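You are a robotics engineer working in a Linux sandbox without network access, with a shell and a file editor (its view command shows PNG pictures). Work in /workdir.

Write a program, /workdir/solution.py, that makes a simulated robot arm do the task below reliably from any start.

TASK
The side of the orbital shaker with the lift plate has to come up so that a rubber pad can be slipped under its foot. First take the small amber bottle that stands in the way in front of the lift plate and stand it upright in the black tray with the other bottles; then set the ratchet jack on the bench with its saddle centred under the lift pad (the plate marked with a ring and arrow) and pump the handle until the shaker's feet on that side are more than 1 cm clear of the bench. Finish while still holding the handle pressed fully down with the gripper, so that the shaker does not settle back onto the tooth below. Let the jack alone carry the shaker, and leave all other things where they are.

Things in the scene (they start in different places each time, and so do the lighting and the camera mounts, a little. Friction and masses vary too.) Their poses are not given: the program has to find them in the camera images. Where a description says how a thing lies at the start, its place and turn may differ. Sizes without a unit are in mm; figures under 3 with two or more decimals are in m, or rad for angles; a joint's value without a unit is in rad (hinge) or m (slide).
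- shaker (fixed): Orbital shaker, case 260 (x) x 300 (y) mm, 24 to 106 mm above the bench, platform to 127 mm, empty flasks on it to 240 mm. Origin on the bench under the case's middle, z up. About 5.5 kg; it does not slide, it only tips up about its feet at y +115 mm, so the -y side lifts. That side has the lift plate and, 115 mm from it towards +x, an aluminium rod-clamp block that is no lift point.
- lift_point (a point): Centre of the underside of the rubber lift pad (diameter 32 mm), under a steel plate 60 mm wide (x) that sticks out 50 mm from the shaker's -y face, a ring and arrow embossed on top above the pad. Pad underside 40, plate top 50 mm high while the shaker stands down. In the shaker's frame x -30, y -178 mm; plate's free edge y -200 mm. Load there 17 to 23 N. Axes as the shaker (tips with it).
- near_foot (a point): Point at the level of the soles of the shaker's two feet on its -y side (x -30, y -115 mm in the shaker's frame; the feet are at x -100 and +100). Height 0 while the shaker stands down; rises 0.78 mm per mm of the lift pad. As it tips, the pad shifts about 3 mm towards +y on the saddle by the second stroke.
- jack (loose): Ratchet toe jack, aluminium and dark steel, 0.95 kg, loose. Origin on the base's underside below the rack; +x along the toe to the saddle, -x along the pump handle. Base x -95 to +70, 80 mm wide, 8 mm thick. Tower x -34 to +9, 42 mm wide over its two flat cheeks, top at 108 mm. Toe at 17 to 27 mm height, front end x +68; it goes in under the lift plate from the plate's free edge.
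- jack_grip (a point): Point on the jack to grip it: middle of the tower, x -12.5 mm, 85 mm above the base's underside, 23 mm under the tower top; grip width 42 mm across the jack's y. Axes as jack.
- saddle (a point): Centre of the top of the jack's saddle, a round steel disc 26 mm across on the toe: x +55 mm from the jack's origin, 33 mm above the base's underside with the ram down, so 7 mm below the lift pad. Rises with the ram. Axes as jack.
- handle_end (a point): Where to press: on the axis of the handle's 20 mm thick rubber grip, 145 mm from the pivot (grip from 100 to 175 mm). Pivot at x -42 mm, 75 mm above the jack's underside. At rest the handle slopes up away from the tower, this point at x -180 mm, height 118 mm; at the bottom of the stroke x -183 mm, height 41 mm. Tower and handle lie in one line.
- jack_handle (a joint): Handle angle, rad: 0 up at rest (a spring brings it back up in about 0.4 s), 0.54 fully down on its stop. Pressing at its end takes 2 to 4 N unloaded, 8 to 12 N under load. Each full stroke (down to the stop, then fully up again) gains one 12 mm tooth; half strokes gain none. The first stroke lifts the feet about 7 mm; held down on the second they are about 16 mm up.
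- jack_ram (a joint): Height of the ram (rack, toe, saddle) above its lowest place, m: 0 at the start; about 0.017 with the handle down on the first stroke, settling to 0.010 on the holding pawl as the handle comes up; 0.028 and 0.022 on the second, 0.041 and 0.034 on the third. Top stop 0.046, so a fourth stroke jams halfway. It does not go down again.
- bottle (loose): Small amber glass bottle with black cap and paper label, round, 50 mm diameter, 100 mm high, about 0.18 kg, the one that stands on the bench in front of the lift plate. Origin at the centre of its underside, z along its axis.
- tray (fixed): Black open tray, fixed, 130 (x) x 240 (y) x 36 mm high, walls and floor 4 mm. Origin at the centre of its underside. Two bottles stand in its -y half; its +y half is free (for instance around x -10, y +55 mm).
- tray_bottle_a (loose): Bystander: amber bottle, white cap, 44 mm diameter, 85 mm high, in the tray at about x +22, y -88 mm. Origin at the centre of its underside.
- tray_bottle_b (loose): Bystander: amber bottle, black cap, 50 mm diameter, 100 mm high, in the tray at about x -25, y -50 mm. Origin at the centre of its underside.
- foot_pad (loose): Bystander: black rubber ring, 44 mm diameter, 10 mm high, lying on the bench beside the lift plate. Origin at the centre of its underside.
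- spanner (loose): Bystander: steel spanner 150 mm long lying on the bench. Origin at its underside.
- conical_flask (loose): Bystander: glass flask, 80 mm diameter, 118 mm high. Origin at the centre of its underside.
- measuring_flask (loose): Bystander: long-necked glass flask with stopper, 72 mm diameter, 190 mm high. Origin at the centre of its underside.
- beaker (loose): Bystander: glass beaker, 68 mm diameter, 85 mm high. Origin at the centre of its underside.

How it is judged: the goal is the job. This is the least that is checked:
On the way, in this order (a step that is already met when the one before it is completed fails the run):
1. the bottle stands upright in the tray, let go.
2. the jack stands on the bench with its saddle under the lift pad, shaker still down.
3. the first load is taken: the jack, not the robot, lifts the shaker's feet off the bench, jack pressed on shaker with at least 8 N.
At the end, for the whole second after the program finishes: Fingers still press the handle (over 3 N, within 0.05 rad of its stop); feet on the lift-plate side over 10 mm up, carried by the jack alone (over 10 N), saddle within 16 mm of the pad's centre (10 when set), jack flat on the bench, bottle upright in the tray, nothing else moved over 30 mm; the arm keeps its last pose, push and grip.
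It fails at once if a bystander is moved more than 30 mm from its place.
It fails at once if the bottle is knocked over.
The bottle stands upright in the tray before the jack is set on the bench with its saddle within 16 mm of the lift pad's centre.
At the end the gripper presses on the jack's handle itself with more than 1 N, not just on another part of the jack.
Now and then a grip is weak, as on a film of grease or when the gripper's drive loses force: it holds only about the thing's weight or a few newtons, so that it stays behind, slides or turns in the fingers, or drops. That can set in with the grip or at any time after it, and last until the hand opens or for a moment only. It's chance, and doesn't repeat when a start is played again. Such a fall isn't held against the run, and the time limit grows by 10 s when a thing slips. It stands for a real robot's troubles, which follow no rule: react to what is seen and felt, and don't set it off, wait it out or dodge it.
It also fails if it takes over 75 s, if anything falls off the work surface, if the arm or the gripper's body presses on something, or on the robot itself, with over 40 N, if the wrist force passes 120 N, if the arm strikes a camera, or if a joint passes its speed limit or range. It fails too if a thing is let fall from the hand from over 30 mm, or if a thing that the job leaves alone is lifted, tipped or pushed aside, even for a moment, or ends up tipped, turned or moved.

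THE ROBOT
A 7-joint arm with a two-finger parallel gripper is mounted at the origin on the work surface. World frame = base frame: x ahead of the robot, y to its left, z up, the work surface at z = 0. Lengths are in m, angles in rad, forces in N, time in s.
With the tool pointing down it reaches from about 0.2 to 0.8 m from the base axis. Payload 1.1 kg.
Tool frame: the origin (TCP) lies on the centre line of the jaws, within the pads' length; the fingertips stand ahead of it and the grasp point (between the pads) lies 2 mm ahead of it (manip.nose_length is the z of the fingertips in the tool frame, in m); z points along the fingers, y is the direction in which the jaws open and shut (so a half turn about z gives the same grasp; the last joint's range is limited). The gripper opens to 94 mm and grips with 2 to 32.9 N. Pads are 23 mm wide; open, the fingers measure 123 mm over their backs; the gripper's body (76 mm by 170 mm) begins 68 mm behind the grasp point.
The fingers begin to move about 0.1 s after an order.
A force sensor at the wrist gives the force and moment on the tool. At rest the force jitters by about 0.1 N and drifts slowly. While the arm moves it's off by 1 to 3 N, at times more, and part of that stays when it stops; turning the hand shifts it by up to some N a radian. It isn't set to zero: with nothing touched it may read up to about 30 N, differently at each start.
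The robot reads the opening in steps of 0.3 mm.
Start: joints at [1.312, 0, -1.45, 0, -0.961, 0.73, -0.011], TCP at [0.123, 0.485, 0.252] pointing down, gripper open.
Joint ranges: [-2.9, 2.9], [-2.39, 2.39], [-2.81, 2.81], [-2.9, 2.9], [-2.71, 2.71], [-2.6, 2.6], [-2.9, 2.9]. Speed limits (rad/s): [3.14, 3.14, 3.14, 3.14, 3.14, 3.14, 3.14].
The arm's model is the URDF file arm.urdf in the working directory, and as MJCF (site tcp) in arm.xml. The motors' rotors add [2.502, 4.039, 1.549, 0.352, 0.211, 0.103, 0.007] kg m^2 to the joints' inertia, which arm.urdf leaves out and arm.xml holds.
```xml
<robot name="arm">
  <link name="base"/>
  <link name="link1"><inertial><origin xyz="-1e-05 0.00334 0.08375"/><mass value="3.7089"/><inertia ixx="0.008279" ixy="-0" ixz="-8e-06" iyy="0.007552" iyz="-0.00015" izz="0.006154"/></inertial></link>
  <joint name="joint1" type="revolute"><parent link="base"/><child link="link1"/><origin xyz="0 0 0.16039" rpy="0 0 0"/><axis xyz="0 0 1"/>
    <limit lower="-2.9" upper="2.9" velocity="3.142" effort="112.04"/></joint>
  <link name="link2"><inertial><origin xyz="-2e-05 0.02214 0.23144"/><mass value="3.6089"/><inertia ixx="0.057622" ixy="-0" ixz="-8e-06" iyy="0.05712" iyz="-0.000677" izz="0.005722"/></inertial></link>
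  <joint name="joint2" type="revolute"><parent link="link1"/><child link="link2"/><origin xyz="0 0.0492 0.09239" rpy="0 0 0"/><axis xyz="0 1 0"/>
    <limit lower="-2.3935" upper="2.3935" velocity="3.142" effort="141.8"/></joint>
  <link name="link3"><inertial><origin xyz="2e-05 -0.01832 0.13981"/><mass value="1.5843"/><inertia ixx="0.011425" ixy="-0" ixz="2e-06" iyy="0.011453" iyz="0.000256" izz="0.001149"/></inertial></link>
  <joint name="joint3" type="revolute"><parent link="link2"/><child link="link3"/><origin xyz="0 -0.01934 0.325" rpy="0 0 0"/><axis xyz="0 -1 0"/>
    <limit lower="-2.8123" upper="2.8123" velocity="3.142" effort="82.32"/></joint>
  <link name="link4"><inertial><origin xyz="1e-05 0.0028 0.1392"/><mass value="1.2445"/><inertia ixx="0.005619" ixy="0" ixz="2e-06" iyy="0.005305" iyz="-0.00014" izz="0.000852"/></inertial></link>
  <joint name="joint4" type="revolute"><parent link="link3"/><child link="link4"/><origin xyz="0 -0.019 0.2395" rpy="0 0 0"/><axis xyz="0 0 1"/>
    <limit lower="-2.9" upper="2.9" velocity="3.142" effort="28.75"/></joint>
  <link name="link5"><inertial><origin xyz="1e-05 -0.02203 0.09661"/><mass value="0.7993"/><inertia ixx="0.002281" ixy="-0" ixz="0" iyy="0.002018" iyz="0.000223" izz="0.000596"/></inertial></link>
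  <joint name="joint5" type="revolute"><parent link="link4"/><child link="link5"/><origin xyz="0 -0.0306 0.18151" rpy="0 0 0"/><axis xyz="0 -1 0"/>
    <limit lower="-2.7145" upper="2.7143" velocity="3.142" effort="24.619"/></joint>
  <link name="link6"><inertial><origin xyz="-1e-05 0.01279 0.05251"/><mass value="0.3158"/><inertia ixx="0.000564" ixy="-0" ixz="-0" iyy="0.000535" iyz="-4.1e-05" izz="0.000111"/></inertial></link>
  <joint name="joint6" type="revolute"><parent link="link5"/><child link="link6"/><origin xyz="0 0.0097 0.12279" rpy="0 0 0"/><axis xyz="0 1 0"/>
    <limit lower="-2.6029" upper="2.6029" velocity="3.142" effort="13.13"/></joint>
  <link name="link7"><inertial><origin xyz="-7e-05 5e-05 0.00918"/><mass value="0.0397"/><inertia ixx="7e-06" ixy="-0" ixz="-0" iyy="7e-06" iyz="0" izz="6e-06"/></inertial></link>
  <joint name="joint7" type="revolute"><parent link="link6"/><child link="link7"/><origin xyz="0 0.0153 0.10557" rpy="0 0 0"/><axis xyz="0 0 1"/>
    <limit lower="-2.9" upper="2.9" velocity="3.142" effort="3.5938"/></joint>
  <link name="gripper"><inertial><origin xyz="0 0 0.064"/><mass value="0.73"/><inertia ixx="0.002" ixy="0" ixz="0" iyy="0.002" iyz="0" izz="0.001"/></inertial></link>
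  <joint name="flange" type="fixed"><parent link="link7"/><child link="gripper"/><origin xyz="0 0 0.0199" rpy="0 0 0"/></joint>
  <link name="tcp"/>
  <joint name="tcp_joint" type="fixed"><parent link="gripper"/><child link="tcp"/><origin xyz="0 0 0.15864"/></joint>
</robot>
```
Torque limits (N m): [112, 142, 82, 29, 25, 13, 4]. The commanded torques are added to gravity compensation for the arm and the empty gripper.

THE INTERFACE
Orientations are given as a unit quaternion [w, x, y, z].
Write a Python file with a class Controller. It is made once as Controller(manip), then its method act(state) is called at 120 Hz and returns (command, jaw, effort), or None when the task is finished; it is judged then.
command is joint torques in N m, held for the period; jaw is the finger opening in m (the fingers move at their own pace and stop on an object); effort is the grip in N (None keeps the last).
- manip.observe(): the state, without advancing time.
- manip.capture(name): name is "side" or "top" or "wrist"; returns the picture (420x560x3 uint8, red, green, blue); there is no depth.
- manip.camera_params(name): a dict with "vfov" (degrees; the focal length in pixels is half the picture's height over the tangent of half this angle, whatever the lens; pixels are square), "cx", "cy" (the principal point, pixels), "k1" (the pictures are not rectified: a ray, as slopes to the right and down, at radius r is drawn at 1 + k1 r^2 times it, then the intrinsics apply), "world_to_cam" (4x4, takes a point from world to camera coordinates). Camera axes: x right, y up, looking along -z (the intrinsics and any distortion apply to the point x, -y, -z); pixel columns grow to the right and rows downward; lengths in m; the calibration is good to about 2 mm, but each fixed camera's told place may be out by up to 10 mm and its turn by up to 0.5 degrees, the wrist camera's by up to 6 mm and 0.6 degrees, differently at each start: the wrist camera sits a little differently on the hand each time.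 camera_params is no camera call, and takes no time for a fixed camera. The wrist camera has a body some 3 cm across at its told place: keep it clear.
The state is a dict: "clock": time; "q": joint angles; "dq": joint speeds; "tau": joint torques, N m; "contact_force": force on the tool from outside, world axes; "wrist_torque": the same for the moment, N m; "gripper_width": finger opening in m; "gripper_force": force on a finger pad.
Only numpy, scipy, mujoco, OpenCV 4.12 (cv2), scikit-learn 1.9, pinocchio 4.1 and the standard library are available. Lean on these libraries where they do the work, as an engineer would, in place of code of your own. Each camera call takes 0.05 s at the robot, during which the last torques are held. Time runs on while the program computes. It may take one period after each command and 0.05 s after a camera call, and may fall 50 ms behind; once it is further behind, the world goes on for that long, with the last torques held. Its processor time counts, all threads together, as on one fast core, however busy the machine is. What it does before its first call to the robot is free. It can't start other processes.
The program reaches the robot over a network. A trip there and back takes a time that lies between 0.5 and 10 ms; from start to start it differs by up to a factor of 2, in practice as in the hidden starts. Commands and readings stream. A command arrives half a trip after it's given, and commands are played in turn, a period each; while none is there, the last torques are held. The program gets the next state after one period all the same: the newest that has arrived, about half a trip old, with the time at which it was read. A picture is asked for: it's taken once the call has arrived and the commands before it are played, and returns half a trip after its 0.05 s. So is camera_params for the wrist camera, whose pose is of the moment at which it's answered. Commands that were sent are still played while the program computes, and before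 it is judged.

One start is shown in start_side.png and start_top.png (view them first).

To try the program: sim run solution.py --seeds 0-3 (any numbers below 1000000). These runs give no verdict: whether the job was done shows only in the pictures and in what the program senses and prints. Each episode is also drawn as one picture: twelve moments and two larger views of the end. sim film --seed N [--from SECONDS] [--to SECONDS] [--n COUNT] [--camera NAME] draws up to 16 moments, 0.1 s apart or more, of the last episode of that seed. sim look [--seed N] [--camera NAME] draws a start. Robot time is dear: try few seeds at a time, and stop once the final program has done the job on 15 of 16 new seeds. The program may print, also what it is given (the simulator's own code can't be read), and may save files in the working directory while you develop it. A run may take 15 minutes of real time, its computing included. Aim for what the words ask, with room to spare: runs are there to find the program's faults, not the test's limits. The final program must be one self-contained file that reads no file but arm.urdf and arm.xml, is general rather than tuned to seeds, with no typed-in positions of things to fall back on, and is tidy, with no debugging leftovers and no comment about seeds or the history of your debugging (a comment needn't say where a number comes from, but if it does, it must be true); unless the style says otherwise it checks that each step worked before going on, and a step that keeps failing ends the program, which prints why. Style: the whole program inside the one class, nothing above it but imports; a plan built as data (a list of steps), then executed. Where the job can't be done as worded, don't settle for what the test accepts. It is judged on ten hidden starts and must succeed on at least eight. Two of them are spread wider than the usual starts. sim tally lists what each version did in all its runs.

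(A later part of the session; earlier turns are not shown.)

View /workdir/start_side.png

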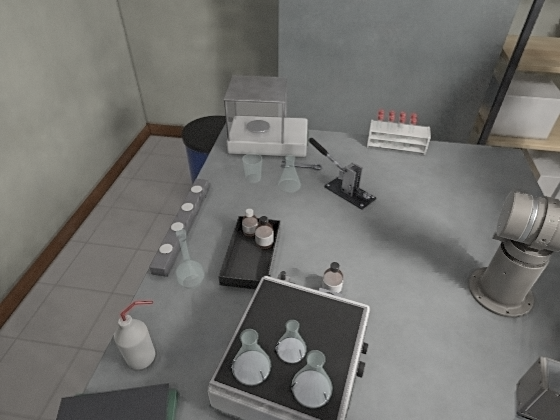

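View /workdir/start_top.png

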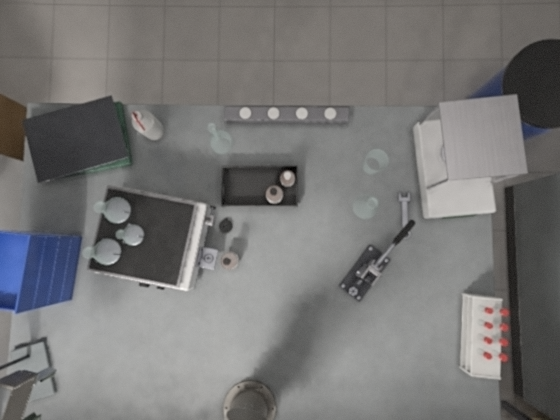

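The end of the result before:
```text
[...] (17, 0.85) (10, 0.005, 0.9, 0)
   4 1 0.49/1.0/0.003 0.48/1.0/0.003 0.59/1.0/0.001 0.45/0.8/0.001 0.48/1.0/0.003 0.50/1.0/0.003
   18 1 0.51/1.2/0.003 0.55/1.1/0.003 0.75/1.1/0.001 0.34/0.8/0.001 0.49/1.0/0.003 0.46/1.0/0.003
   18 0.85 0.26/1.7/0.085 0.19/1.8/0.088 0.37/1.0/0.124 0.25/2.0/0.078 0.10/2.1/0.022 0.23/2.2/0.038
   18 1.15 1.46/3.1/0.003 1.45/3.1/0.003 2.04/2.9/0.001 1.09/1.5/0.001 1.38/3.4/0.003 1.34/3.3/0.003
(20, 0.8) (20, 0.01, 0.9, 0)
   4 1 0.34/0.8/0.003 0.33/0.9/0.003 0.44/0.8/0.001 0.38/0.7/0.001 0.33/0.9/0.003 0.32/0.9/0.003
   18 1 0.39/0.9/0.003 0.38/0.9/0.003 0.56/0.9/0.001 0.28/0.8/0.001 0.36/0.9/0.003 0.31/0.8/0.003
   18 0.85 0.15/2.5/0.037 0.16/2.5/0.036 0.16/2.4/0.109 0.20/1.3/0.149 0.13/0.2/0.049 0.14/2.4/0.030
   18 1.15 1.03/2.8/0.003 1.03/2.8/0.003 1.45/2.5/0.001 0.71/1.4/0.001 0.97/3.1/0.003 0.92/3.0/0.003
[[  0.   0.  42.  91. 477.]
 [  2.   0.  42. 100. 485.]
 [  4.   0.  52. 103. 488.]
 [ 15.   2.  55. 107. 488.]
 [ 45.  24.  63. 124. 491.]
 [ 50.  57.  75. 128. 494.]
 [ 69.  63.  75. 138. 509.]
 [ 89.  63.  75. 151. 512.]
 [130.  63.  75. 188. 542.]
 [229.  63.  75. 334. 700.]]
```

```bash
cd /workdir; cat > solution.py <<'E'
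import cv2
import mujoco
import numpy as np
from scipy.optimize import least_squares


class Controller:
    """Clears the bottle away, sets the jack under the shaker's lift pad and pumps it.

    The tool always points down, so a hand pose is (x, y, z, heading); the heading is the
    direction of the side of the hand that carries the camera. A thing's pose is (x, y, yaw).
    Steps and motions are generators that yield once per control period.
    """

    class Fault(Exception):
        """A step did not have the effect it should have had."""

    DT = 1 / 120
    TRIES = 4

    # Arm: dry and viscous joint friction (measured, but for joint 4), and servo gains.
    DRY = np.array([8.69, 10.2, 6.15, 1.2, 1.27, 0.79, 0.207])
    VISCOUS = np.array([11.45, 5.65, 3.8, 0.8, 0.81, 0.32, 0.19])
    BANDWIDTH = 17.0
    WRIST_KP = np.array([0, 0, 0, 30, 60, 50, 10.0])
    WRIST_KD = np.array([0, 0, 0, 0, 1, 1, 0.08])
    POSTURE = np.array([0, 0, -0.6, 0, 1, 0, 0])  # this mix of joints is kept constant
    MAX_TWIST = 2.55  # heading relative to the arm's plane
    BUMP = 28.0

    # Cameras.
    HAND_ROW = 255  # the hand fills the wrist picture below this row
    LOOK_Z = 0.21
    TRAVEL_Z = 0.30
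    REACH = (np.array([0.2, -0.65]), np.array([0.85, 0.55]))
    MIN_SCORE = {"shaker": 0.5, "tray": 0.5, "jack": 0.42, "pad": 0.4, "bottle": 0.35}

    # Things, in their own frames. Boxes are (x from, x to, y from, y to).
    PAD = np.array([-0.030, -0.178])
    SHAKER_BOX = (-0.135, 0.145, -0.19, 0.15)  # case and rod clamp
    TRAY_BOX = (-0.065, 0.065, -0.12, 0.12)
    TRAY_BOTTLES_BOX = (-0.055, 0.05, -0.115, -0.02)
    TRAY_FREE_SPOT = np.array([0.005, 0.05])
    TRAY_FLOOR = 0.004
    BOTTLE_WIDTH = 0.050
    BOTTLE_GRIP_Z = 0.051
    JACK_BOX = (-0.22, 0.07, -0.04, 0.04)
    JACK_WIDTH = 0.042
    JACK_GRIP = np.array([-0.0125, 0.0])
    JACK_GRIP_Z = 0.087
    JACK_WEIGHT = 9.3
    SADDLE = np.array([0.055, 0.0])
    HANDLE_STOP = 0.54
    PRESS = 19.0

    def __init__(self, manip):
        cv2.setNumThreads(1)
        self.manip = manip
        self.model = mujoco.MjModel.from_xml_path("arm.xml")
        self.model.opt.gravity[:] = 0
        self.data = mujoco.MjData(self.model)
        self.outlines = self.build_outlines()
        self.poses = {}
        self.state = None
        self.jaw, self.effort = 0.094, 20.0
        self.held = None
        self.push = np.zeros(3)
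        self.resting = False
        self.integral = np.zeros(7)

        # (name, action, step to go back to if it fails, condition that makes it needless)
        self.plan = [
            ("survey", self.survey, "survey", None),
            ("calibrate", self.calibrate, "calibrate", None),
            ("find bottle", self.find_bottle, "find bottle", None),
            ("grip bottle", self.grip_bottle, "find bottle", self.bottle_in_tray),
            ("carry bottle", self.carry_bottle, "find bottle", self.bottle_in_tray),
            ("check bottle", self.check_bottle, "find bottle", None),
            ("find jack", self.find_jack, "find jack", None),
            ("grip jack", self.grip_jack, "find jack", None),
            ("carry jack", self.carry_jack, "find jack", self.jack_at_plate),
            ("slide jack in", self.slide_jack_in, "find jack", None),
            ("check jack", self.check_jack, "find jack", None),
            ("pump", self.pump, "pump", None),
        ]
        self.script = self.execute()

    def act(self, state):
        if self.state is None:
            self.begin(state)
        self.state = state
        self.force += 0.35 * (state["contact_force"] - self.force)
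        try:
            next(self.script)
        except StopIteration:
            return None
        return self.torque(), self.jaw, self.effort

    def execute(self):
        """Runs the plan; a failed step frees the hand and goes back as the plan says."""
        names = [step[0] for step in self.plan]
        failures = dict.fromkeys(names, 0)
        index = 0
        while index < len(self.plan):
            name, action, back_to, needless = self.plan[index]
            try:
                if not (needless and needless()):
                    yield from action()
                index += 1
            except self.Fault as fault:
                self.say(f"'{name}' failed: {fault}")
                failures[name] += 1
                yield from self.recover()
                if failures[name] >= self.TRIES:
                    self.say(f"giving up, '{name}' keeps failing: {fault}")
                    return
                index = names.index(back_to)
        self.say("done: the shaker is up and the handle is held down")

    def say(self, text):
        print(f"[{self.state['clock']:5.1f} s] {text}")

    # ------------------------------------------------------------------ steps: looking

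    def survey(self):
        """Rough poses of all things from the top camera."""
        view = yield from self.picture("top")
        for name in ("shaker", "tray", "jack"):
            self.find_anywhere(view, name)
        shaker, tray = self.poses["shaker"], self.poses["tray"]
        if self.redness(view, tray, 1) > self.redness(view, tray, -1):
            tray[2] = self.wrap(tray[2] + np.pi)
        self.poses["pad"] = np.r_[self.to_world(shaker, self.PAD), shaker[2]]
        self.poses["bottle"] = self.poses["pad"].copy()
        self.find_near(view, "bottle", 0.14, step=0.003)

    def calibrate(self):
        """Fits the wrist camera's mount, the pad and the tray to views at opposite headings."""
        pad, tray, bottle = (self.poses[name] for name in ("pad", "tray", "bottle"))
        stations = [
            ("pad", self.look_pose(pad[:2], pad[2] + np.pi / 2, 0.0)),
            ("tray", self.look_pose(tray[:2], tray[2], 0.03)),
            ("pad", self.look_pose(bottle[:2], self.bottle_heading(), 0.0)),
        ]
        yield from self.rise(self.TRAVEL_Z)
        yield from self.move(self.at_height(self.TRAVEL_Z, stations[0][1]))
        sightings = []
        for name, station in stations:
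            yield from self.move(station)
            view = yield from self.picture("wrist")
            self.find_near(view, name, 0.04, step=0.002 if name == "tray" else 0.001)
            sightings.append((name, view, self.edges(view, name, self.poses[name], 3)))
        self.fit_mount(sightings)
        self.poses["shaker"][:2] += self.poses["pad"][:2] - self.to_world(self.poses["shaker"], self.PAD)

    def look_at(self, name, station, span, turn=0.0):
        """Measures a thing with the wrist camera; if it is not there, seeks it from the top."""
        yield from self.rise(0.16)
        yield from self.move(station)
        view = yield from self.picture("wrist")
        try:
            self.find_near(view, name, span, turn, step=0.002)
        except self.Fault:
            yield from self.rise(self.TRAVEL_Z)
            yield from self.move(self.at_height(self.TRAVEL_Z, self.home))
            view = yield from self.picture("top")
            if name == "jack":
                self.find_anywhere(view, name)
            else:
                self.find_near(view, name, 0.2, step=0.003)
            yield from self.move(self.at_height(self.TRAVEL_Z, station))
            raise
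        return view

    # ------------------------------------------------------------------ steps: bottle

    def bottle_heading(self):
        """Jaws parallel to the shaker's face, camera away from it."""
        return self.poses["shaker"][2] - np.pi / 2

    def bottle_in_tray(self):
        x, y = self.to_local(self.poses["tray"], self.poses["bottle"][:2])
        return abs(x) < 0.04 and -0.02 < y < 0.095

    def find_bottle(self):
        station = self.look_pose(self.poses["bottle"][:2], self.bottle_heading(), 0.0)
        yield from self.look_at("bottle", station, 0.05)

    def grip_bottle(self):
        pose = np.r_[self.poses["bottle"][:2], self.BOTTLE_GRIP_Z, self.bottle_heading()]
        yield from self.grip("bottle", pose, self.BOTTLE_WIDTH, 25.0)

    def carry_bottle(self):
        """Straight to the tray, no higher than what lies on the way demands."""
        tray = self.poses["tray"]
        spot = self.to_world(tray, self.TRAY_FREE_SPOT)
        path = np.linspace(self.target[:2], spot, 30)
        lift = 0.062
        for name, box, height in (("tray", self.TRAY_BOTTLES_BOX, 0.104), ("shaker", self.SHAKER_BOX, 0.115),
                                  ("jack", self.JACK_BOX, 0.137)):
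            if self.clearance(path, self.poses[name], box) < 0.04:
                lift = max(lift, height + 0.02)
        yield from self.carry(self.at_height(self.BOTTLE_GRIP_Z + lift))
        yield from self.carry(np.r_[spot, self.target[2], tray[2] - np.pi / 2])
        yield from self.set_down(self.BOTTLE_GRIP_Z + self.TRAY_FLOOR)
        yield from self.let_go()

    def check_bottle(self):
        station = self.look_pose(self.poses["bottle"][:2], self.target[3], 0.0)
        yield from self.look_at("bottle", station, 0.04)
        if not self.bottle_in_tray():
            raise self.Fault("the bottle is not in the tray")

    # ------------------------------------------------------------------ steps: jack

    def jack_goal(self):
        """Saddle under the pad, square to the plate unless the handle would meet the tray."""
        pad = self.poses["pad"]
        handle = np.c_[np.linspace(-0.28, -0.05, 12), np.zeros(12)] + self.SADDLE
        best, best_room = None, -1.0
        for skew in np.radians([0, -5, 5, -10, 10, -15, 15]):
            yaw = pad[2] + np.pi / 2 + skew
            goal = np.r_[pad[:2] - self.rotation(yaw) @ self.SADDLE, yaw]
            room = min(self.clearance(self.to_world(goal, handle), self.poses["tray"], self.TRAY_BOX), 0.05)
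            if room > best_room:
                best, best_room = goal, room
        return best

    def jack_at_plate(self):
        jack, goal = self.poses["jack"], self.jack_goal()
        x, y = self.to_local(goal, jack[:2])
        return x > -0.09 and abs(y) < 0.04 and abs(self.wrap(jack[2] - goal[2])) < 0.5

    def jack_headings(self):
        """Hand headings at the jack and at its goal that need the least turning."""
        jack, goal = self.poses["jack"], self.jack_goal()
        options = []
        for flip in (0, np.pi):
            twists = [self.wrap(p[2] + flip - self.azimuth(p)) for p in (jack, goal)]
            if max(np.abs(twists)) < self.MAX_TWIST:
                options.append((twists[0] + self.azimuth(jack), twists[1] + self.azimuth(goal)))
        return min(options, key=lambda h: abs(h[1] - h[0]) + 0.3 * abs(h[0] - self.target[3]))

    def jack_station(self, heading):
        return self.look_pose(self.to_world(self.poses["jack"], self.JACK_GRIP), heading, 0.025)

    def find_jack(self):
        yield from self.look_at("jack", self.jack_station(self.jack_headings()[0]), 0.05, 0.45)

    def grip_jack(self):
        heading, self.goal_heading = self.jack_headings()
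        pose = np.r_[self.to_world(self.poses["jack"], self.JACK_GRIP), self.JACK_GRIP_Z, heading]
        yield from self.grip("jack", pose, self.JACK_WIDTH, 32.9)

    def jack_hand_pose(self, back):
        """Hand pose that has the jack on the bench `back` short of its goal."""
        return np.r_[self.to_world(self.jack_goal(), self.JACK_GRIP - [back, 0]), self.JACK_GRIP_Z, self.goal_heading]

    def turning_spot(self, start, end):
        """Nearest place, on the robot's side of the glassware, where the handle can swing round."""
        angles = np.linspace(-1.2, 1.2, 49)
        spots = 0.42 * np.c_[np.cos(angles), np.sin(angles)]
        cost = np.linalg.norm(spots - start, axis=1) + np.linalg.norm(spots - end, axis=1)
        for name, box, room in (("shaker", self.SHAKER_BOX, 0.24), ("tray", self.TRAY_BOX, 0.13)):
            cost += [10 * max(0, room - self.clearance(spot[None], self.poses[name], box)) for spot in spots]
        return spots[cost.argmin()]

    def carry_jack(self):
        """Low over the bench to just in front of the plate, where it must touch down level."""
        height = self.JACK_GRIP_Z + 0.02
        front = self.at_height(height, self.jack_hand_pose(0.06))
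        spot = self.turning_spot(self.target[:2], front[:2])
        yield from self.lift_jack(height)
        yield from self.carry(np.r_[spot, height, self.target[3]])
        yield from self.carry(np.r_[spot, height, front[3]])
        yield from self.carry(front)
        early = yield from self.set_down(self.JACK_GRIP_Z)
        if early > 0.002:
            raise self.Fault(f"the jack has shifted in the fingers, it touched down {early * 1000:.0f} mm early")

    def lift_jack(self, height):
        self.push[2] = self.JACK_WEIGHT
        yield from self.move(self.at_height(height), speed=0.1)
        yield from self.wait(0.15)
        if self.slipped():
            raise self.Fault("the jack did not come up with the hand")

    def slide_jack_in(self):
        """The saddle has 7 mm of room under the pad, so the jack goes in just off the bench."""
        height = self.JACK_GRIP_Z + 0.003
        yield from self.lift_jack(height)
        yield from self.carry(self.at_height(height, self.jack_hand_pose(0.0)), speed=0.1, bump=14.0)
        yield from self.set_down(self.JACK_GRIP_Z)
        yield from self.let_go()

    def check_jack(self):
        """Measures jack and ring in one picture."""
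        heading = self.poses["jack"][2] - np.pi / 2
        view = yield from self.look_at("jack", self.jack_station(heading), 0.03, 0.2)
        self.find_near(view, "pad", 0.01, step=0.001)
        miss = np.linalg.norm(self.to_world(self.poses["jack"], self.SADDLE) - self.poses["pad"][:2])
        if miss > 0.004 or abs(self.wrap(self.poses["jack"][2] - self.jack_goal()[2])) > 0.1:
            raise self.Fault(f"the jack is out of place, its saddle {miss * 1000:.1f} mm off the pad's centre")
        self.say(f"jack set, saddle {miss * 1000:.1f} mm from the pad's centre")

    # ------------------------------------------------------------------ steps: pumping

    def press_pose(self, angle):
        """Hand pose with the shut fingertips on top of the handle's grip at a handle angle."""
        jack = self.poses["jack"]
        slope = 0.302 - angle
        x = -0.042 - 0.145 * np.cos(slope) + 0.01 * np.sin(slope)
        z = 0.075 + 0.145 * np.sin(slope) + 0.01 * np.cos(slope)
        return np.r_[self.to_world(jack, [x, 0]), z + self.manip.nose_length, jack[2] - np.pi / 2]

    def pump(self):
        """Strokes until one begins under load: then a tooth is held and the feet end 16 mm up."""
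        clear = -0.09
        self.jaw, self.effort = 0.0, 20.0
        yield from self.rise(0.18)
        yield from self.move(self.at_height(0.18, self.press_pose(clear)))
        yield from self.move(self.press_pose(clear), speed=0.2)
        for _ in range(3):
            yield from self.tare()
            angle, early, late = yield from self.stroke(clear)
            self.say(f"stroke to {angle:.2f} rad: {early:.1f} N early, {late:.1f} N late")
            if late > 5.5 and early > 0.7 * late:
                yield from self.hold_handle(angle, late)
                return
            yield from self.follow(lambda u: self.press_pose(angle + u * (clear - angle)), 0.9)
            yield from self.wait(0.2)
        raise self.Fault("the jack does not hold the shaker between strokes")

    def stroke(self, start):
        """Presses to the stop; returns its angle and the force early and late in the stroke."""
        felt = []

        def pose(angle):
            felt.append((angle, self.felt()[2]))
            return self.press_pose(angle)

        def on_stop():
            return self.felt()[2] > self.PRESS

        near = self.HANDLE_STOP - 0.05
        stopped = yield from self.follow(lambda u: pose(start + u * (near - start)), 1.4, on_stop)
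        while not stopped and felt[-1][0] < self.HANDLE_STOP + 0.08:
            self.target = pose(felt[-1][0] + 0.08 * self.DT)
            yield
            stopped = on_stop()
        angles, forces = np.array(felt).T
        if not stopped:
            raise self.Fault("the handle's stop was not felt")
        if angles[-1] < self.HANDLE_STOP - 0.04:
            raise self.Fault(f"the handle is blocked at {angles[-1]:.2f} rad")
        yield from self.wait(0.15)
        early, late = (np.median(forces[(angles > a) & (angles < b)]) for a, b in ((0.1, 0.18), (0.35, 0.48)))
        return angles[-1], early, late

    def hold_handle(self, angle, load):
        """Hands over to a steady push and checks that it keeps the handle on its stop."""
        bottom = self.hand()[2, 3]
        self.push[2] = -self.PRESS
        self.resting = True
        yield from self.wait(0.7)
        self.say(f"holding with {self.felt()[2]:.1f} N")
        if self.felt()[2] < load + 2 or abs(self.hand()[2, 3] - bottom) > 0.003:
            raise self.Fault("the handle does not stay pressed on its stop")

    # ------------------------------------------------------------------ handling

    def grip(self, name, pose, width, effort):
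        self.jaw = width + 0.024
        yield from self.move(self.at_height(0.16, pose))
        yield from self.tare()
        if (yield from self.move(pose, speed=0.25, until=lambda: self.felt()[2] > 10)):
            raise self.Fault(f"the fingers ran into something on the way down to the {name}")
        yield from self.tare()
        self.jaw, self.effort = 0.0, effort
        yield from self.fingers_settle()
        self.grip_width = self.state["gripper_width"]
        if abs(self.grip_width - width) > 0.004:
            raise self.Fault(f"the fingers shut to {self.grip_width * 1000:.0f} mm, not on the {name}")
        self.held = name
        self.grip_z = pose[2]
        self.yaw_in_hand = self.poses[name][2] - pose[3]
        self.weight = 0.0

    def slipped(self):
        """The opening has changed, or the bench and not the hand bears the jack."""
        if abs(self.state["gripper_width"] - self.grip_width) > 0.002:
            return True
        self.weight = -self.felt()[2] if self.target[2] == self.grip_z else self.weight + 0.3 * (-self.felt()[2] - self.weight)
        return self.held == "jack" and self.weight < 0.4 * self.JACK_WEIGHT

    def carry(self, pose, speed=0.25, bump=BUMP):
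        if (yield from self.move(pose, speed, self.slipped, bump)):
            raise self.Fault(f"the {self.held} slipped")

    def set_down(self, height):
        """Lowers the held thing until it bears; returns how far above `height` that was."""
        yield from self.wait(0.1)
        free = self.force[2]

        def bears():
            return self.force[2] - free > 6.0

        if self.target[2] > height + 0.008:
            yield from self.move(self.at_height(height + 0.005), 0.1, bears)
        while not bears() and self.target[2] > height - 0.003:
            self.target[2] -= 0.012 * self.DT
            yield
        self.push[:] = 0
        self.target[2] = self.hand()[2, 3]
        return self.target[2] - height

    def let_go(self):
        """Opens, notes where the thing was left and rises clear of it."""
        if self.held:
            yaw = self.target[3] + self.yaw_in_hand
            offset = self.rotation(yaw) @ self.JACK_GRIP if self.held == "jack" else 0
            self.poses[self.held] = np.r_[self.target[:2] - offset, self.wrap(yaw)]
        self.held = None
        self.push[:] = 0
        self.jaw = 0.074
        yield from self.fingers_settle()
        yield from self.rise(0.16)

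    def recover(self):
        """Puts down whatever is still in the fingers and frees the hand."""
        self.resting = False
        try:
            borne = self.held == "jack" and -self.felt()[2] < 0.4 * self.JACK_WEIGHT
            if self.held and not borne and self.state["gripper_width"] > 0.012:
                yield from self.set_down(self.grip_z)
            yield from self.let_go()
        except self.Fault as fault:
            self.say(f"while freeing the hand: {fault}")

    def fingers_settle(self):
        widths = []
        while len(widths) < 30 or (np.ptp(widths[-10:]) > 0.0005 and len(widths) < 240):
            widths.append(self.state["gripper_width"])
            yield

    def tare(self):
        yield from self.wait(0.15)
        self.force_zero = self.force.copy()

    def felt(self):
        return self.force - self.force_zero

    # ------------------------------------------------------------------ motion

    def begin(self, state):
        self.state = state
        hand = self.hand()
        self.target = np.r_[hand[:3, 3], np.arctan2(-hand[1, 0], -hand[0, 0])]
        self.home = self.target.copy()
        self.posture = self.POSTURE @ state["q"]
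        self.q_ref, self.dq_ref = self.inverse_kinematics(self.target, state["q"]), np.zeros(7)
        self.force = np.array(state["contact_force"], float)
        self.force_zero = self.force.copy()
        self.told_mount = np.linalg.inv(self.manip.camera_params("wrist")["world_to_cam"] @ hand)
        self.mount = self.told_mount

    def at_height(self, z, pose=None):
        pose = self.target if pose is None else pose
        return np.r_[pose[:2], z, pose[3]]

    def wait(self, seconds):
        for _ in range(round(seconds / self.DT)):
            yield

    def rise(self, z):
        if self.target[2] < z:
            yield from self.move(self.at_height(z), speed=0.35)

    def move(self, pose, speed=0.55, until=None, bump=BUMP):
        """Straight line, timed by the hand's peak speed and the turning of base and wrist."""
        start, change = self.target.copy(), pose - self.target
        distance = np.linalg.norm(change[:3])
        swing = self.azimuth(pose) - self.azimuth(start)
        turn = max(abs(swing) / 1.6, abs(change[3] - swing) / (1.7 if self.held else 2.3))
        duration = max(1.875 * distance / speed, 1.875 * turn, np.sqrt(distance / 0.3), np.sqrt(turn), 0.15)
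        return (yield from self.follow(lambda u: start + u * change, duration, until, bump))

    def follow(self, path, duration, until=None, bump=BUMP):
        """Runs along path(0..1) with least jerk; brakes and returns True once `until` holds."""
        before = self.force.copy()
        phase, rate, stopped, bumped = 0.0, 1.0, False, False
        while phase < 1 and rate > 0:
            bumped = bumped or np.linalg.norm(self.force - before) > bump
            stopped = stopped or bumped or bool(until and until())
            if stopped:
                rate = max(0.0, rate - self.DT / 0.1)
            phase = min(1.0, phase + rate * self.DT / duration)
            self.target = path(phase ** 3 * (10 - 15 * phase + 6 * phase ** 2))
            yield
        if bumped:
            raise self.Fault("the hand met something")
        return stopped

    def kinematics(self, q):
        """The tool's 4x4 pose and its Jacobian."""
        self.data.qpos[:] = q
        mujoco.mj_kinematics(self.model, self.data)
        mujoco.mj_comPos(self.model, self.data)
        pose, jacobian = np.eye(4), np.zeros((6, 7))
        pose[:3, :3], pose[:3, 3] = self.data.site_xmat[0].reshape(3, 3), self.data.site_xpos[0]
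        mujoco.mj_jacSite(self.model, self.data, jacobian[:3], jacobian[3:], 0)
        return pose, jacobian

    def hand(self):
        return self.kinematics(self.state["q"])[0]

    def inverse_kinematics(self, target, q):
        c, s = np.cos(target[3]), np.sin(target[3])
        axes = np.array([[-c, -s, 0], [-s, c, 0], [0, 0, -1]])
        for _ in range(2):
            pose, jacobian = self.kinematics(q)
            turn = cv2.Rodrigues(axes @ pose[:3, :3].T)[0].ravel()
            error = np.r_[target[:3] - pose[:3, 3], turn, self.posture - self.POSTURE @ q]
            q = q + np.linalg.solve(np.vstack([jacobian, self.POSTURE]), error)
        return q

    def torque(self):
        """Computed torque with friction compensation; when resting, friction holds the arm."""
        q = self.state["q"]
        push = self.kinematics(q)[1][:3].T @ self.push
        if self.resting:
            return push
        q_ref = self.inverse_kinematics(self.target, self.q_ref)
        dq_ref = (q_ref - self.q_ref) / self.DT
        ddq_ref = np.clip((dq_ref - self.dq_ref) / self.DT, -10, 10)
        self.q_ref, self.dq_ref = q_ref, dq_ref
        error, rate_error = q_ref - q, dq_ref - self.state["dq"]

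        self.data.qpos[:], self.data.qvel[:] = q, dq_ref
        mujoco.mj_fwdPosition(self.model, self.data)
        mujoco.mj_fwdVelocity(self.model, self.data)
        inertial = np.zeros(7)
        wanted = ddq_ref + self.BANDWIDTH ** 2 * error + 1.7 * self.BANDWIDTH * rate_error
        mujoco.mj_mulM(self.model, self.data, inertial, wanted)
        self.integral = np.clip(self.integral + 400 * self.DT * np.clip(error, -0.002, 0.002), -0.3, 0.3)
        dry = self.DRY * (0.9 * np.clip((dq_ref + 10 * error) / 0.01, -1, 1) + self.integral)
        wrist = self.WRIST_KP * error + self.WRIST_KD * rate_error
        return inertial + self.data.qfrc_bias + dry + self.VISCOUS * dq_ref + wrist + push

    # ------------------------------------------------------------------ vision

    def build_outlines(self):
        """Edge points of each thing as rows (x, y, z, nx, ny), the normal from dark to light."""

        def box(x0, x1, y0, y1, z, step):
            corners = np.array([(x0, y0), (x1, y0), (x1, y1), (x0, y1)])
            rows = []
            for a, b in zip(corners, np.roll(corners, -1, axis=0)):
                length = np.linalg.norm(b - a)
                count = max(2, round(length / step))
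                normal = np.array([b[1] - a[1], a[0] - b[0]]) / length
                rows += [np.r_[a + (b - a) * (i + 0.5) / count, z, normal] for i in range(count)]
            return np.array(rows)

        def disc(x, y, z, radius, count, dark):
            angles = np.arange(count) * 2 * np.pi / count
            out = np.c_[np.cos(angles), np.sin(angles)]
            return np.c_[[x, y] + radius * out, np.full(count, z), out if dark else -out]

        base = box(-0.095, 0.07, -0.04, 0.04, 0.008, 0.012)
        bolts = [disc(x, y, 0.01, 0.0053, 8, False) for x in (-0.087, 0.062) for y in (-0.031, 0.031)]
        flasks = [disc(x, y, 0.127, r, 10, False) for x, y, r in
                  ((-0.06, 0.095, 0.038), (0.06, 0.095, 0.038), (0, 0.035, 0.031))]
        outlines = {
            "shaker": [box(-0.116, 0.116, -0.12, 0.135, 0.127, 0.02), *flasks],
            "tray": [box(*self.TRAY_BOX, 0.036, 0.015)],
            "pad": [disc(0, 0, 0.05, 0.0146, 24, True), disc(0, 0, 0.05, 0.0116, 24, False)],
            "bottle": [disc(0, 0, 0.052, 0.025, 28, True), disc(0, 0, 0.1, 0.0113, 12, False)],
        }
        outlines = {(name, camera): np.vstack(rows) for name, rows in outlines.items() for camera in ("top", "wrist")}
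        outlines["jack", "top"] = np.vstack([base, box(-0.21, -0.138, -0.01, 0.01, 0.118, 0.01)])
        outlines["jack", "wrist"] = np.vstack([base, *bolts, disc(*self.SADDLE, 0.033, 0.013, 12, False)])
        return outlines

    def look_pose(self, point, heading, lead):
        """Hand pose with the wrist camera over a point, or `lead` beyond it."""
        camera = np.array([lead - self.mount[0, 3], self.mount[1, 3]]) * [1, 1] - [2 * lead, 0]
        return np.r_[point - self.rotation(heading) @ camera, self.LOOK_Z, heading]

    def picture(self, camera):
        """A picture taken at rest, as a brightness and an amber channel (amber is dark in it)."""
        yield from self.wait(0.15)
        self.resting = True
        yield from self.wait(0.03)
        image = self.manip.capture(camera).astype(np.float32)
        view = dict(self.manip.camera_params(camera), camera=camera, hand=self.hand())
        self.resting = False
        view["light"] = np.log(cv2.cvtColor(image, cv2.COLOR_RGB2GRAY) + 8)
        view["amber"] = 2 * np.log((image[..., 2] + 25) / (image[..., 0] + 25))
        return view

    def project(self, view, points, mount=None):
        to_camera = view["world_to_cam"]
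        if view["camera"] == "wrist":
            to_camera = np.linalg.inv(view["hand"] @ (self.mount if mount is None else mount))
        local = points @ to_camera[:3, :3].T + to_camera[:3, 3]
        slopes = local[..., :2] * [1, -1] / -local[..., 2:]
        slopes = slopes * (1 + view["k1"] * (slopes ** 2).sum(-1, keepdims=True))
        focal = view["light"].shape[0] / 2 / np.tan(np.radians(view["vfov"]) / 2)
        return slopes * focal + [view["cx"], view["cy"]]

    def sample(self, view, name, pixels):
        """The channel in which a thing shows best, at a grid of pixels."""
        channel = view["amber" if name == "bottle" else "light"]
        if view["camera"] == "wrist":
            channel = channel[:self.HAND_ROW]
        return cv2.remap(channel, pixels.astype(np.float32), None, cv2.INTER_LINEAR, borderMode=cv2.BORDER_REPLICATE)

    def redness(self, view, tray, half):
        """How amber one half of the tray looks."""
        grid = np.stack(np.meshgrid(np.linspace(-0.05, 0.05, 20), half * np.linspace(0.02, 0.11, 20)), -1)
        points = np.dstack([self.to_world(tray, grid), np.full((20, 20), 0.05)])
        return -self.sample(view, "bottle", self.project(view, points)).mean()

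    def find_anywhere(self, view, name):
        yaws = np.radians(np.arange(0, 180 if name == "tray" else 360, 5))
        self.find(view, name, *self.REACH, yaws, 0.005)

    def find_near(self, view, name, span, turn=0.0, step=0.002):
        pose = self.poses[name]
        count = round(turn / 0.05)
        self.find(view, name, pose[:2] - span, pose[:2] + span, pose[2] + 0.05 * np.arange(-count, count + 1), step)

    def find(self, view, name, low, high, yaws, step):
        """Searches a window for a thing's outline and stores the pose that fits it best."""
        score, pose = self.search(view, name, low, high, yaws, step)
        if score < self.MIN_SCORE[name]:
            raise self.Fault(f"no standing {name} in the {view['camera']} picture (match {score:.2f})")
        for reach in (4, 3, 2):
            pose = self.fit_pose(view, self.edges(view, name, pose, reach), pose)
        self.poses[name] = np.r_[pose[:2], self.wrap(pose[2])]

    def search(self, view, name, low, high, yaws, step):
        """Best agreement of the outline's normals with the picture's gradients, over a grid."""
        outline = self.outlines[name, view["camera"]]
        margin = int(np.linalg.norm(outline[:, :2], axis=1).max() / step) + 2
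        nx, ny = ((high - low) / step).astype(int) + 1
        cells = np.meshgrid(np.arange(-margin, nx + margin), np.arange(-margin, ny + margin), indexing="ij")
        grid = low + step * np.stack(cells, -1)
        gradients = {}
        for z in np.unique(outline[:, 2]):
            plane = self.sample(view, name, self.project(view, np.dstack([grid, np.full(grid.shape[:2], z)])))
            gradient = np.array(np.gradient(cv2.GaussianBlur(plane, (0, 0), 0.8)))
            gradients[z] = gradient / (np.hypot(*gradient) + 0.05)
        centres = grid[margin:-margin, margin:-margin]
        allowed = 1.0
        if name == "bottle":
            allowed = self.box_distance(centres, self.poses["tray"], self.TRAY_BOTTLES_BOX) > 0
        best = (-1.0, None)
        for yaw in yaws:
            turn = self.rotation(yaw).T
            offsets = np.rint(outline[:, :2] @ turn / step).astype(int) + margin
            score = np.zeros((nx, ny), np.float32)
            for (i, j), z, (a, b) in zip(offsets.tolist(), outline[:, 2], (outline[:, 3:] @ turn).tolist()):
                window = gradients[z][:, i:i + nx, j:j + ny]
                score += a * window[0] + b * window[1]
            score *= allowed / np.float32(len(outline))
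            cell = np.unravel_index(score.argmax(), score.shape)
            if score[cell] > best[0]:
                best = (score[cell], np.r_[centres[cell], yaw])
        return best

    def place(self, points, pose):
        return np.c_[self.to_world(pose, points[:, :2]), points[:, 2]]

    def edges(self, view, name, pose, reach):
        """Outline points, the edge found within `reach` pixels of each, and its normal there."""
        outline = self.outlines[name, view["camera"]]
        pixels = self.project(view, self.place(outline, pose))
        ahead = outline[:, :3] + 0.001 * np.c_[outline[:, 3:], np.zeros(len(outline))]
        normals = self.project(view, self.place(ahead, pose)) - pixels
        normals /= np.linalg.norm(normals, axis=1, keepdims=True)
        offsets = np.arange(-reach - 1, reach + 1.01, 0.25)
        profiles = self.sample(view, name, pixels[:, None] + offsets[:, None] * normals[:, None])
        slopes = cv2.GaussianBlur(np.gradient(np.exp(profiles), axis=1), (9, 1), 2.0)
        peaks = slopes.argmax(axis=1)
        contrast = slopes.max(axis=1) / np.exp(profiles).mean(axis=1)
        seen = (contrast > 0.008) & (np.abs(offsets[peaks]) <= reach)
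        if seen.mean() < 0.3:
            raise self.Fault(f"too little of the {name}'s outline is seen")
        return outline[seen, :3], (pixels + offsets[peaks, None] * normals)[seen], normals[seen]

    def misfit(self, view, edges, pose, mount=None):
        points, pixels, normals = edges
        return ((self.project(view, self.place(points, pose), mount) - pixels) * normals).sum(axis=1)

    def fit_pose(self, view, edges, guess):
        """A round thing says nothing about its yaw, so the yaw is tied weakly to the guess."""
        round_thing = np.abs(edges[0][:, :2]).max() < 0.03

        def residuals(change):
            tie = change[2] * (100 if round_thing else 0.01)
            return np.r_[self.misfit(view, edges, guess + change * [0.001, 0.001, 0.01]), tie]

        change = least_squares(residuals, np.zeros(3), loss="cauchy", f_scale=0.7, xtol=1e-3).x
        return guess + change * [0.001, 0.001, 0.01]

    def fit_mount(self, sightings):
        """Adjusts the mount (shift and turn), the pad's place and the tray's pose together."""
        scale = np.r_[[0.004] * 3, [0.005] * 3, [0.001] * 4, 0.01]

        def unpack(values):
            values = values * scale
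            error = np.eye(4)
            error[:3, :3], error[:3, 3] = cv2.Rodrigues(values[3:6])[0], values[:3]
            poses = {"pad": self.poses["pad"] + np.r_[values[6:8], 0], "tray": self.poses["tray"] + values[8:]}
            return self.told_mount @ error, poses

        def residuals(values):
            mount, poses = unpack(values)
            misfits = [self.misfit(view, edges, poses[name], mount) for name, view, edges in sightings]
            return np.concatenate([*misfits, 1.5 * values[:6]])

        values = least_squares(residuals, np.zeros(11), loss="soft_l1", xtol=1e-3).x
        mount, poses = unpack(values)
        if np.median(np.abs(residuals(values))) > 1.0 or np.linalg.norm((mount - self.told_mount)[:3, 3]) > 0.015:
            raise self.Fault("the wrist camera's views do not agree")
        self.mount = mount
        self.poses.update(poses)

    # ------------------------------------------------------------------ plane geometry

    @staticmethod
    def wrap(angle):
        return (angle + np.pi) % (2 * np.pi) - np.pi

    @staticmethod
    def azimuth(point):
        return np.arctan2(point[1], point[0])

    @staticmethod
    def rotation(yaw):
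        return np.array([[np.cos(yaw), -np.sin(yaw)], [np.sin(yaw), np.cos(yaw)]])

    def to_world(self, pose, points):
        return pose[:2] + points @ self.rotation(pose[2]).T

    def to_local(self, pose, points):
        return (points - pose[:2]) @ self.rotation(pose[2])

    def box_distance(self, points, pose, box):
        local = self.to_local(pose, points)
        return np.linalg.norm(local - np.clip(local, box[::2], box[1::2]), axis=-1)

    def clearance(self, points, pose, box):
        return self.box_distance(points, pose, box).min()
E
python3 - <<'E'
s=open('/workdir/solution.py').read()
s=s.replace("camera = np.array([lead - self.mount[0, 3], self.mount[1, 3]]) * [1, 1] - [2 * lead, 0]","camera = np.array([-self.mount[0, 3] - lead, self.mount[1, 3]])")
open('/workdir/solution.py','w').write(s)
E
cat > dev/off.py <<'E'
import sys,pickle,numpy as np,cv2,time
sys.path.insert(0,'.');from solution import Controller
np.set_printoptions(precision=4,suppress=True,linewidth=170)
class Fake:
    nose_length=.014
    def capture(s,n):return s.shot['im']
    def camera_params(s,n):return s.shot['cam']
def drain(g):
    try:
        while 1:next(g)
    except StopIteration as e:return e.value
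class C(Controller):
    quiet=False
    def search(s,v,n,*a):
        r=super().search(v,n,*a);s.sc.append(f'{n} {r[0]:.2f}');return r
def view(c,sh):
    c.manip.shot=sh;c.state={'q':sh['q'],'clock':0};return drain(c.picture(sh['name']))
def draw(c,v,im,names):
    im=cv2.resize(im[...,::-1],None,fx=2,fy=2,interpolation=cv2.INTER_CUBIC)
    for n in names:
        for p in c.project(v,c.place(c.outlines[n,v['camera']],c.poses[n])):cv2.circle(im,tuple(np.rint(p*2+.5).astype(int)),1,(0,255,0),-1)
    return im
if __name__=='__main__':
  out=[]
  for n in (360,355):
    d=pickle.load(open(f'dev/probe_{n}.pkl','rb'));S={s['tag']:s for s in d['shots']};c=C(Fake());c.sc=[]
    c.manip.shot=S['plate+'];c.begin({'q':S['plate+']['q'],'contact_force':np.zeros(3)})
    c.manip.shot=d['shots'][0];t=time.time();drain(c.survey());print(time.time()-t,c.poses);si=[]
    for nm,tag in (('pad','plate+'),('tray','tray'),('pad','plate-')):
        v=view(c,S[tag]);t=time.time();c.find_near(v,nm,.04,step=.001 if nm=='pad' else .002);si.append((nm,v,c.edges(v,nm,c.poses[nm],3)));print(nm,c.poses[nm],time.time()-t)
    t=time.time();c.fit_mount(si);print('mount',(c.mount-c.told_mount)[:3,3],time.time()-t,c.poses['pad'],c.poses['tray']);row=[]
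    for nm,tag in (('pad','plate_hi'),('bottle','plate_hi'),('bottle','plate-'),('jack','jack'),('jack','jack90')):
        v=view(c,S[tag]);t=time.time();c.find_near(v,nm,.05,.45*(nm=='jack'),step=.001 if nm=='pad' else .002);print(nm,tag,c.poses[nm],time.time()-t)
        if tag!='plate_hi':row.append(draw(c,v,S[tag]['im'],[nm,'pad'] if nm=='bottle' else [nm])[:520,300:900])
    out.append(np.hstack(row));print(c.sc)
  cv2.imwrite('dev/m.png',np.vstack(out))
  cam=pickle.load(open('dev/p0.pkl','rb'))['top'];o=[]
  for sd in range(64):
    c.manip.shot=dict(im=cv2.imread(f'dev/top_{sd}.png')[...,::-1],cam=cam);c.sc=[];drain(c.survey())
    o.append([float(x.split()[1]) for x in c.sc]+[*c.to_local(c.poses['pad'],c.poses['bottle'][:2]),c.poses['tray'][2],c.poses['shaker'][2],c.jack_goal()[2]-c.poses['pad'][2]-np.pi/2,*c.turning_spot(c.poses['jack'][:2],c.jack_goal()[:2]),np.diff(c.jack_headings())[0]])
  print(np.sort(o,0)[[0,1,5,32,-2,-1]])
E
python3 dev/off.py
```

View /workdir/dev/m.png

```text
Traceback (most recent call last):
  File "/workdir/dev/off.py", line 28, in <module>
    c.manip.shot=d['shots'][0];t=time.time();drain(c.survey());print(time.time()-t,c.poses);si=[]
                                             ~~~~~^^^^^^^^^^^^
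  File "/workdir/dev/off.py", line 10, in drain
    while 1:next(g)
            ~~~~^^^
  File "/workdir/solution.py", line 135, in survey
    self.find_near(view, "bottle", 0.14, step=0.003)
    ~~~~~~~~~~~~~~^^^^^^^^^^^^^^^^^^^^^^^^^^^^^^^^^^
  File "/workdir/solution.py", line 632, in find_near
    self.find(view, name, pose[:2] - span, pose[:2] + span, pose[2] + 0.05 * np.arange(-count, count + 1), step)
    ~~~~~~~~~^^^^^^^^^^^^^^^^^^^^^^^^^^^^^^^^^^^^^^^^^^^^^^^^^^^^^^^^^^^^^^^^^^^^^^^^^^^^^^^^^^^^^^^^^^^^^^^^^^^
  File "/workdir/solution.py", line 638, in find
    raise self.Fault(f"no standing {name} in the {view['camera']} picture (match {score:.2f})")
solution.Controller.Fault: no standing bottle in the top picture (match 0.30)
```

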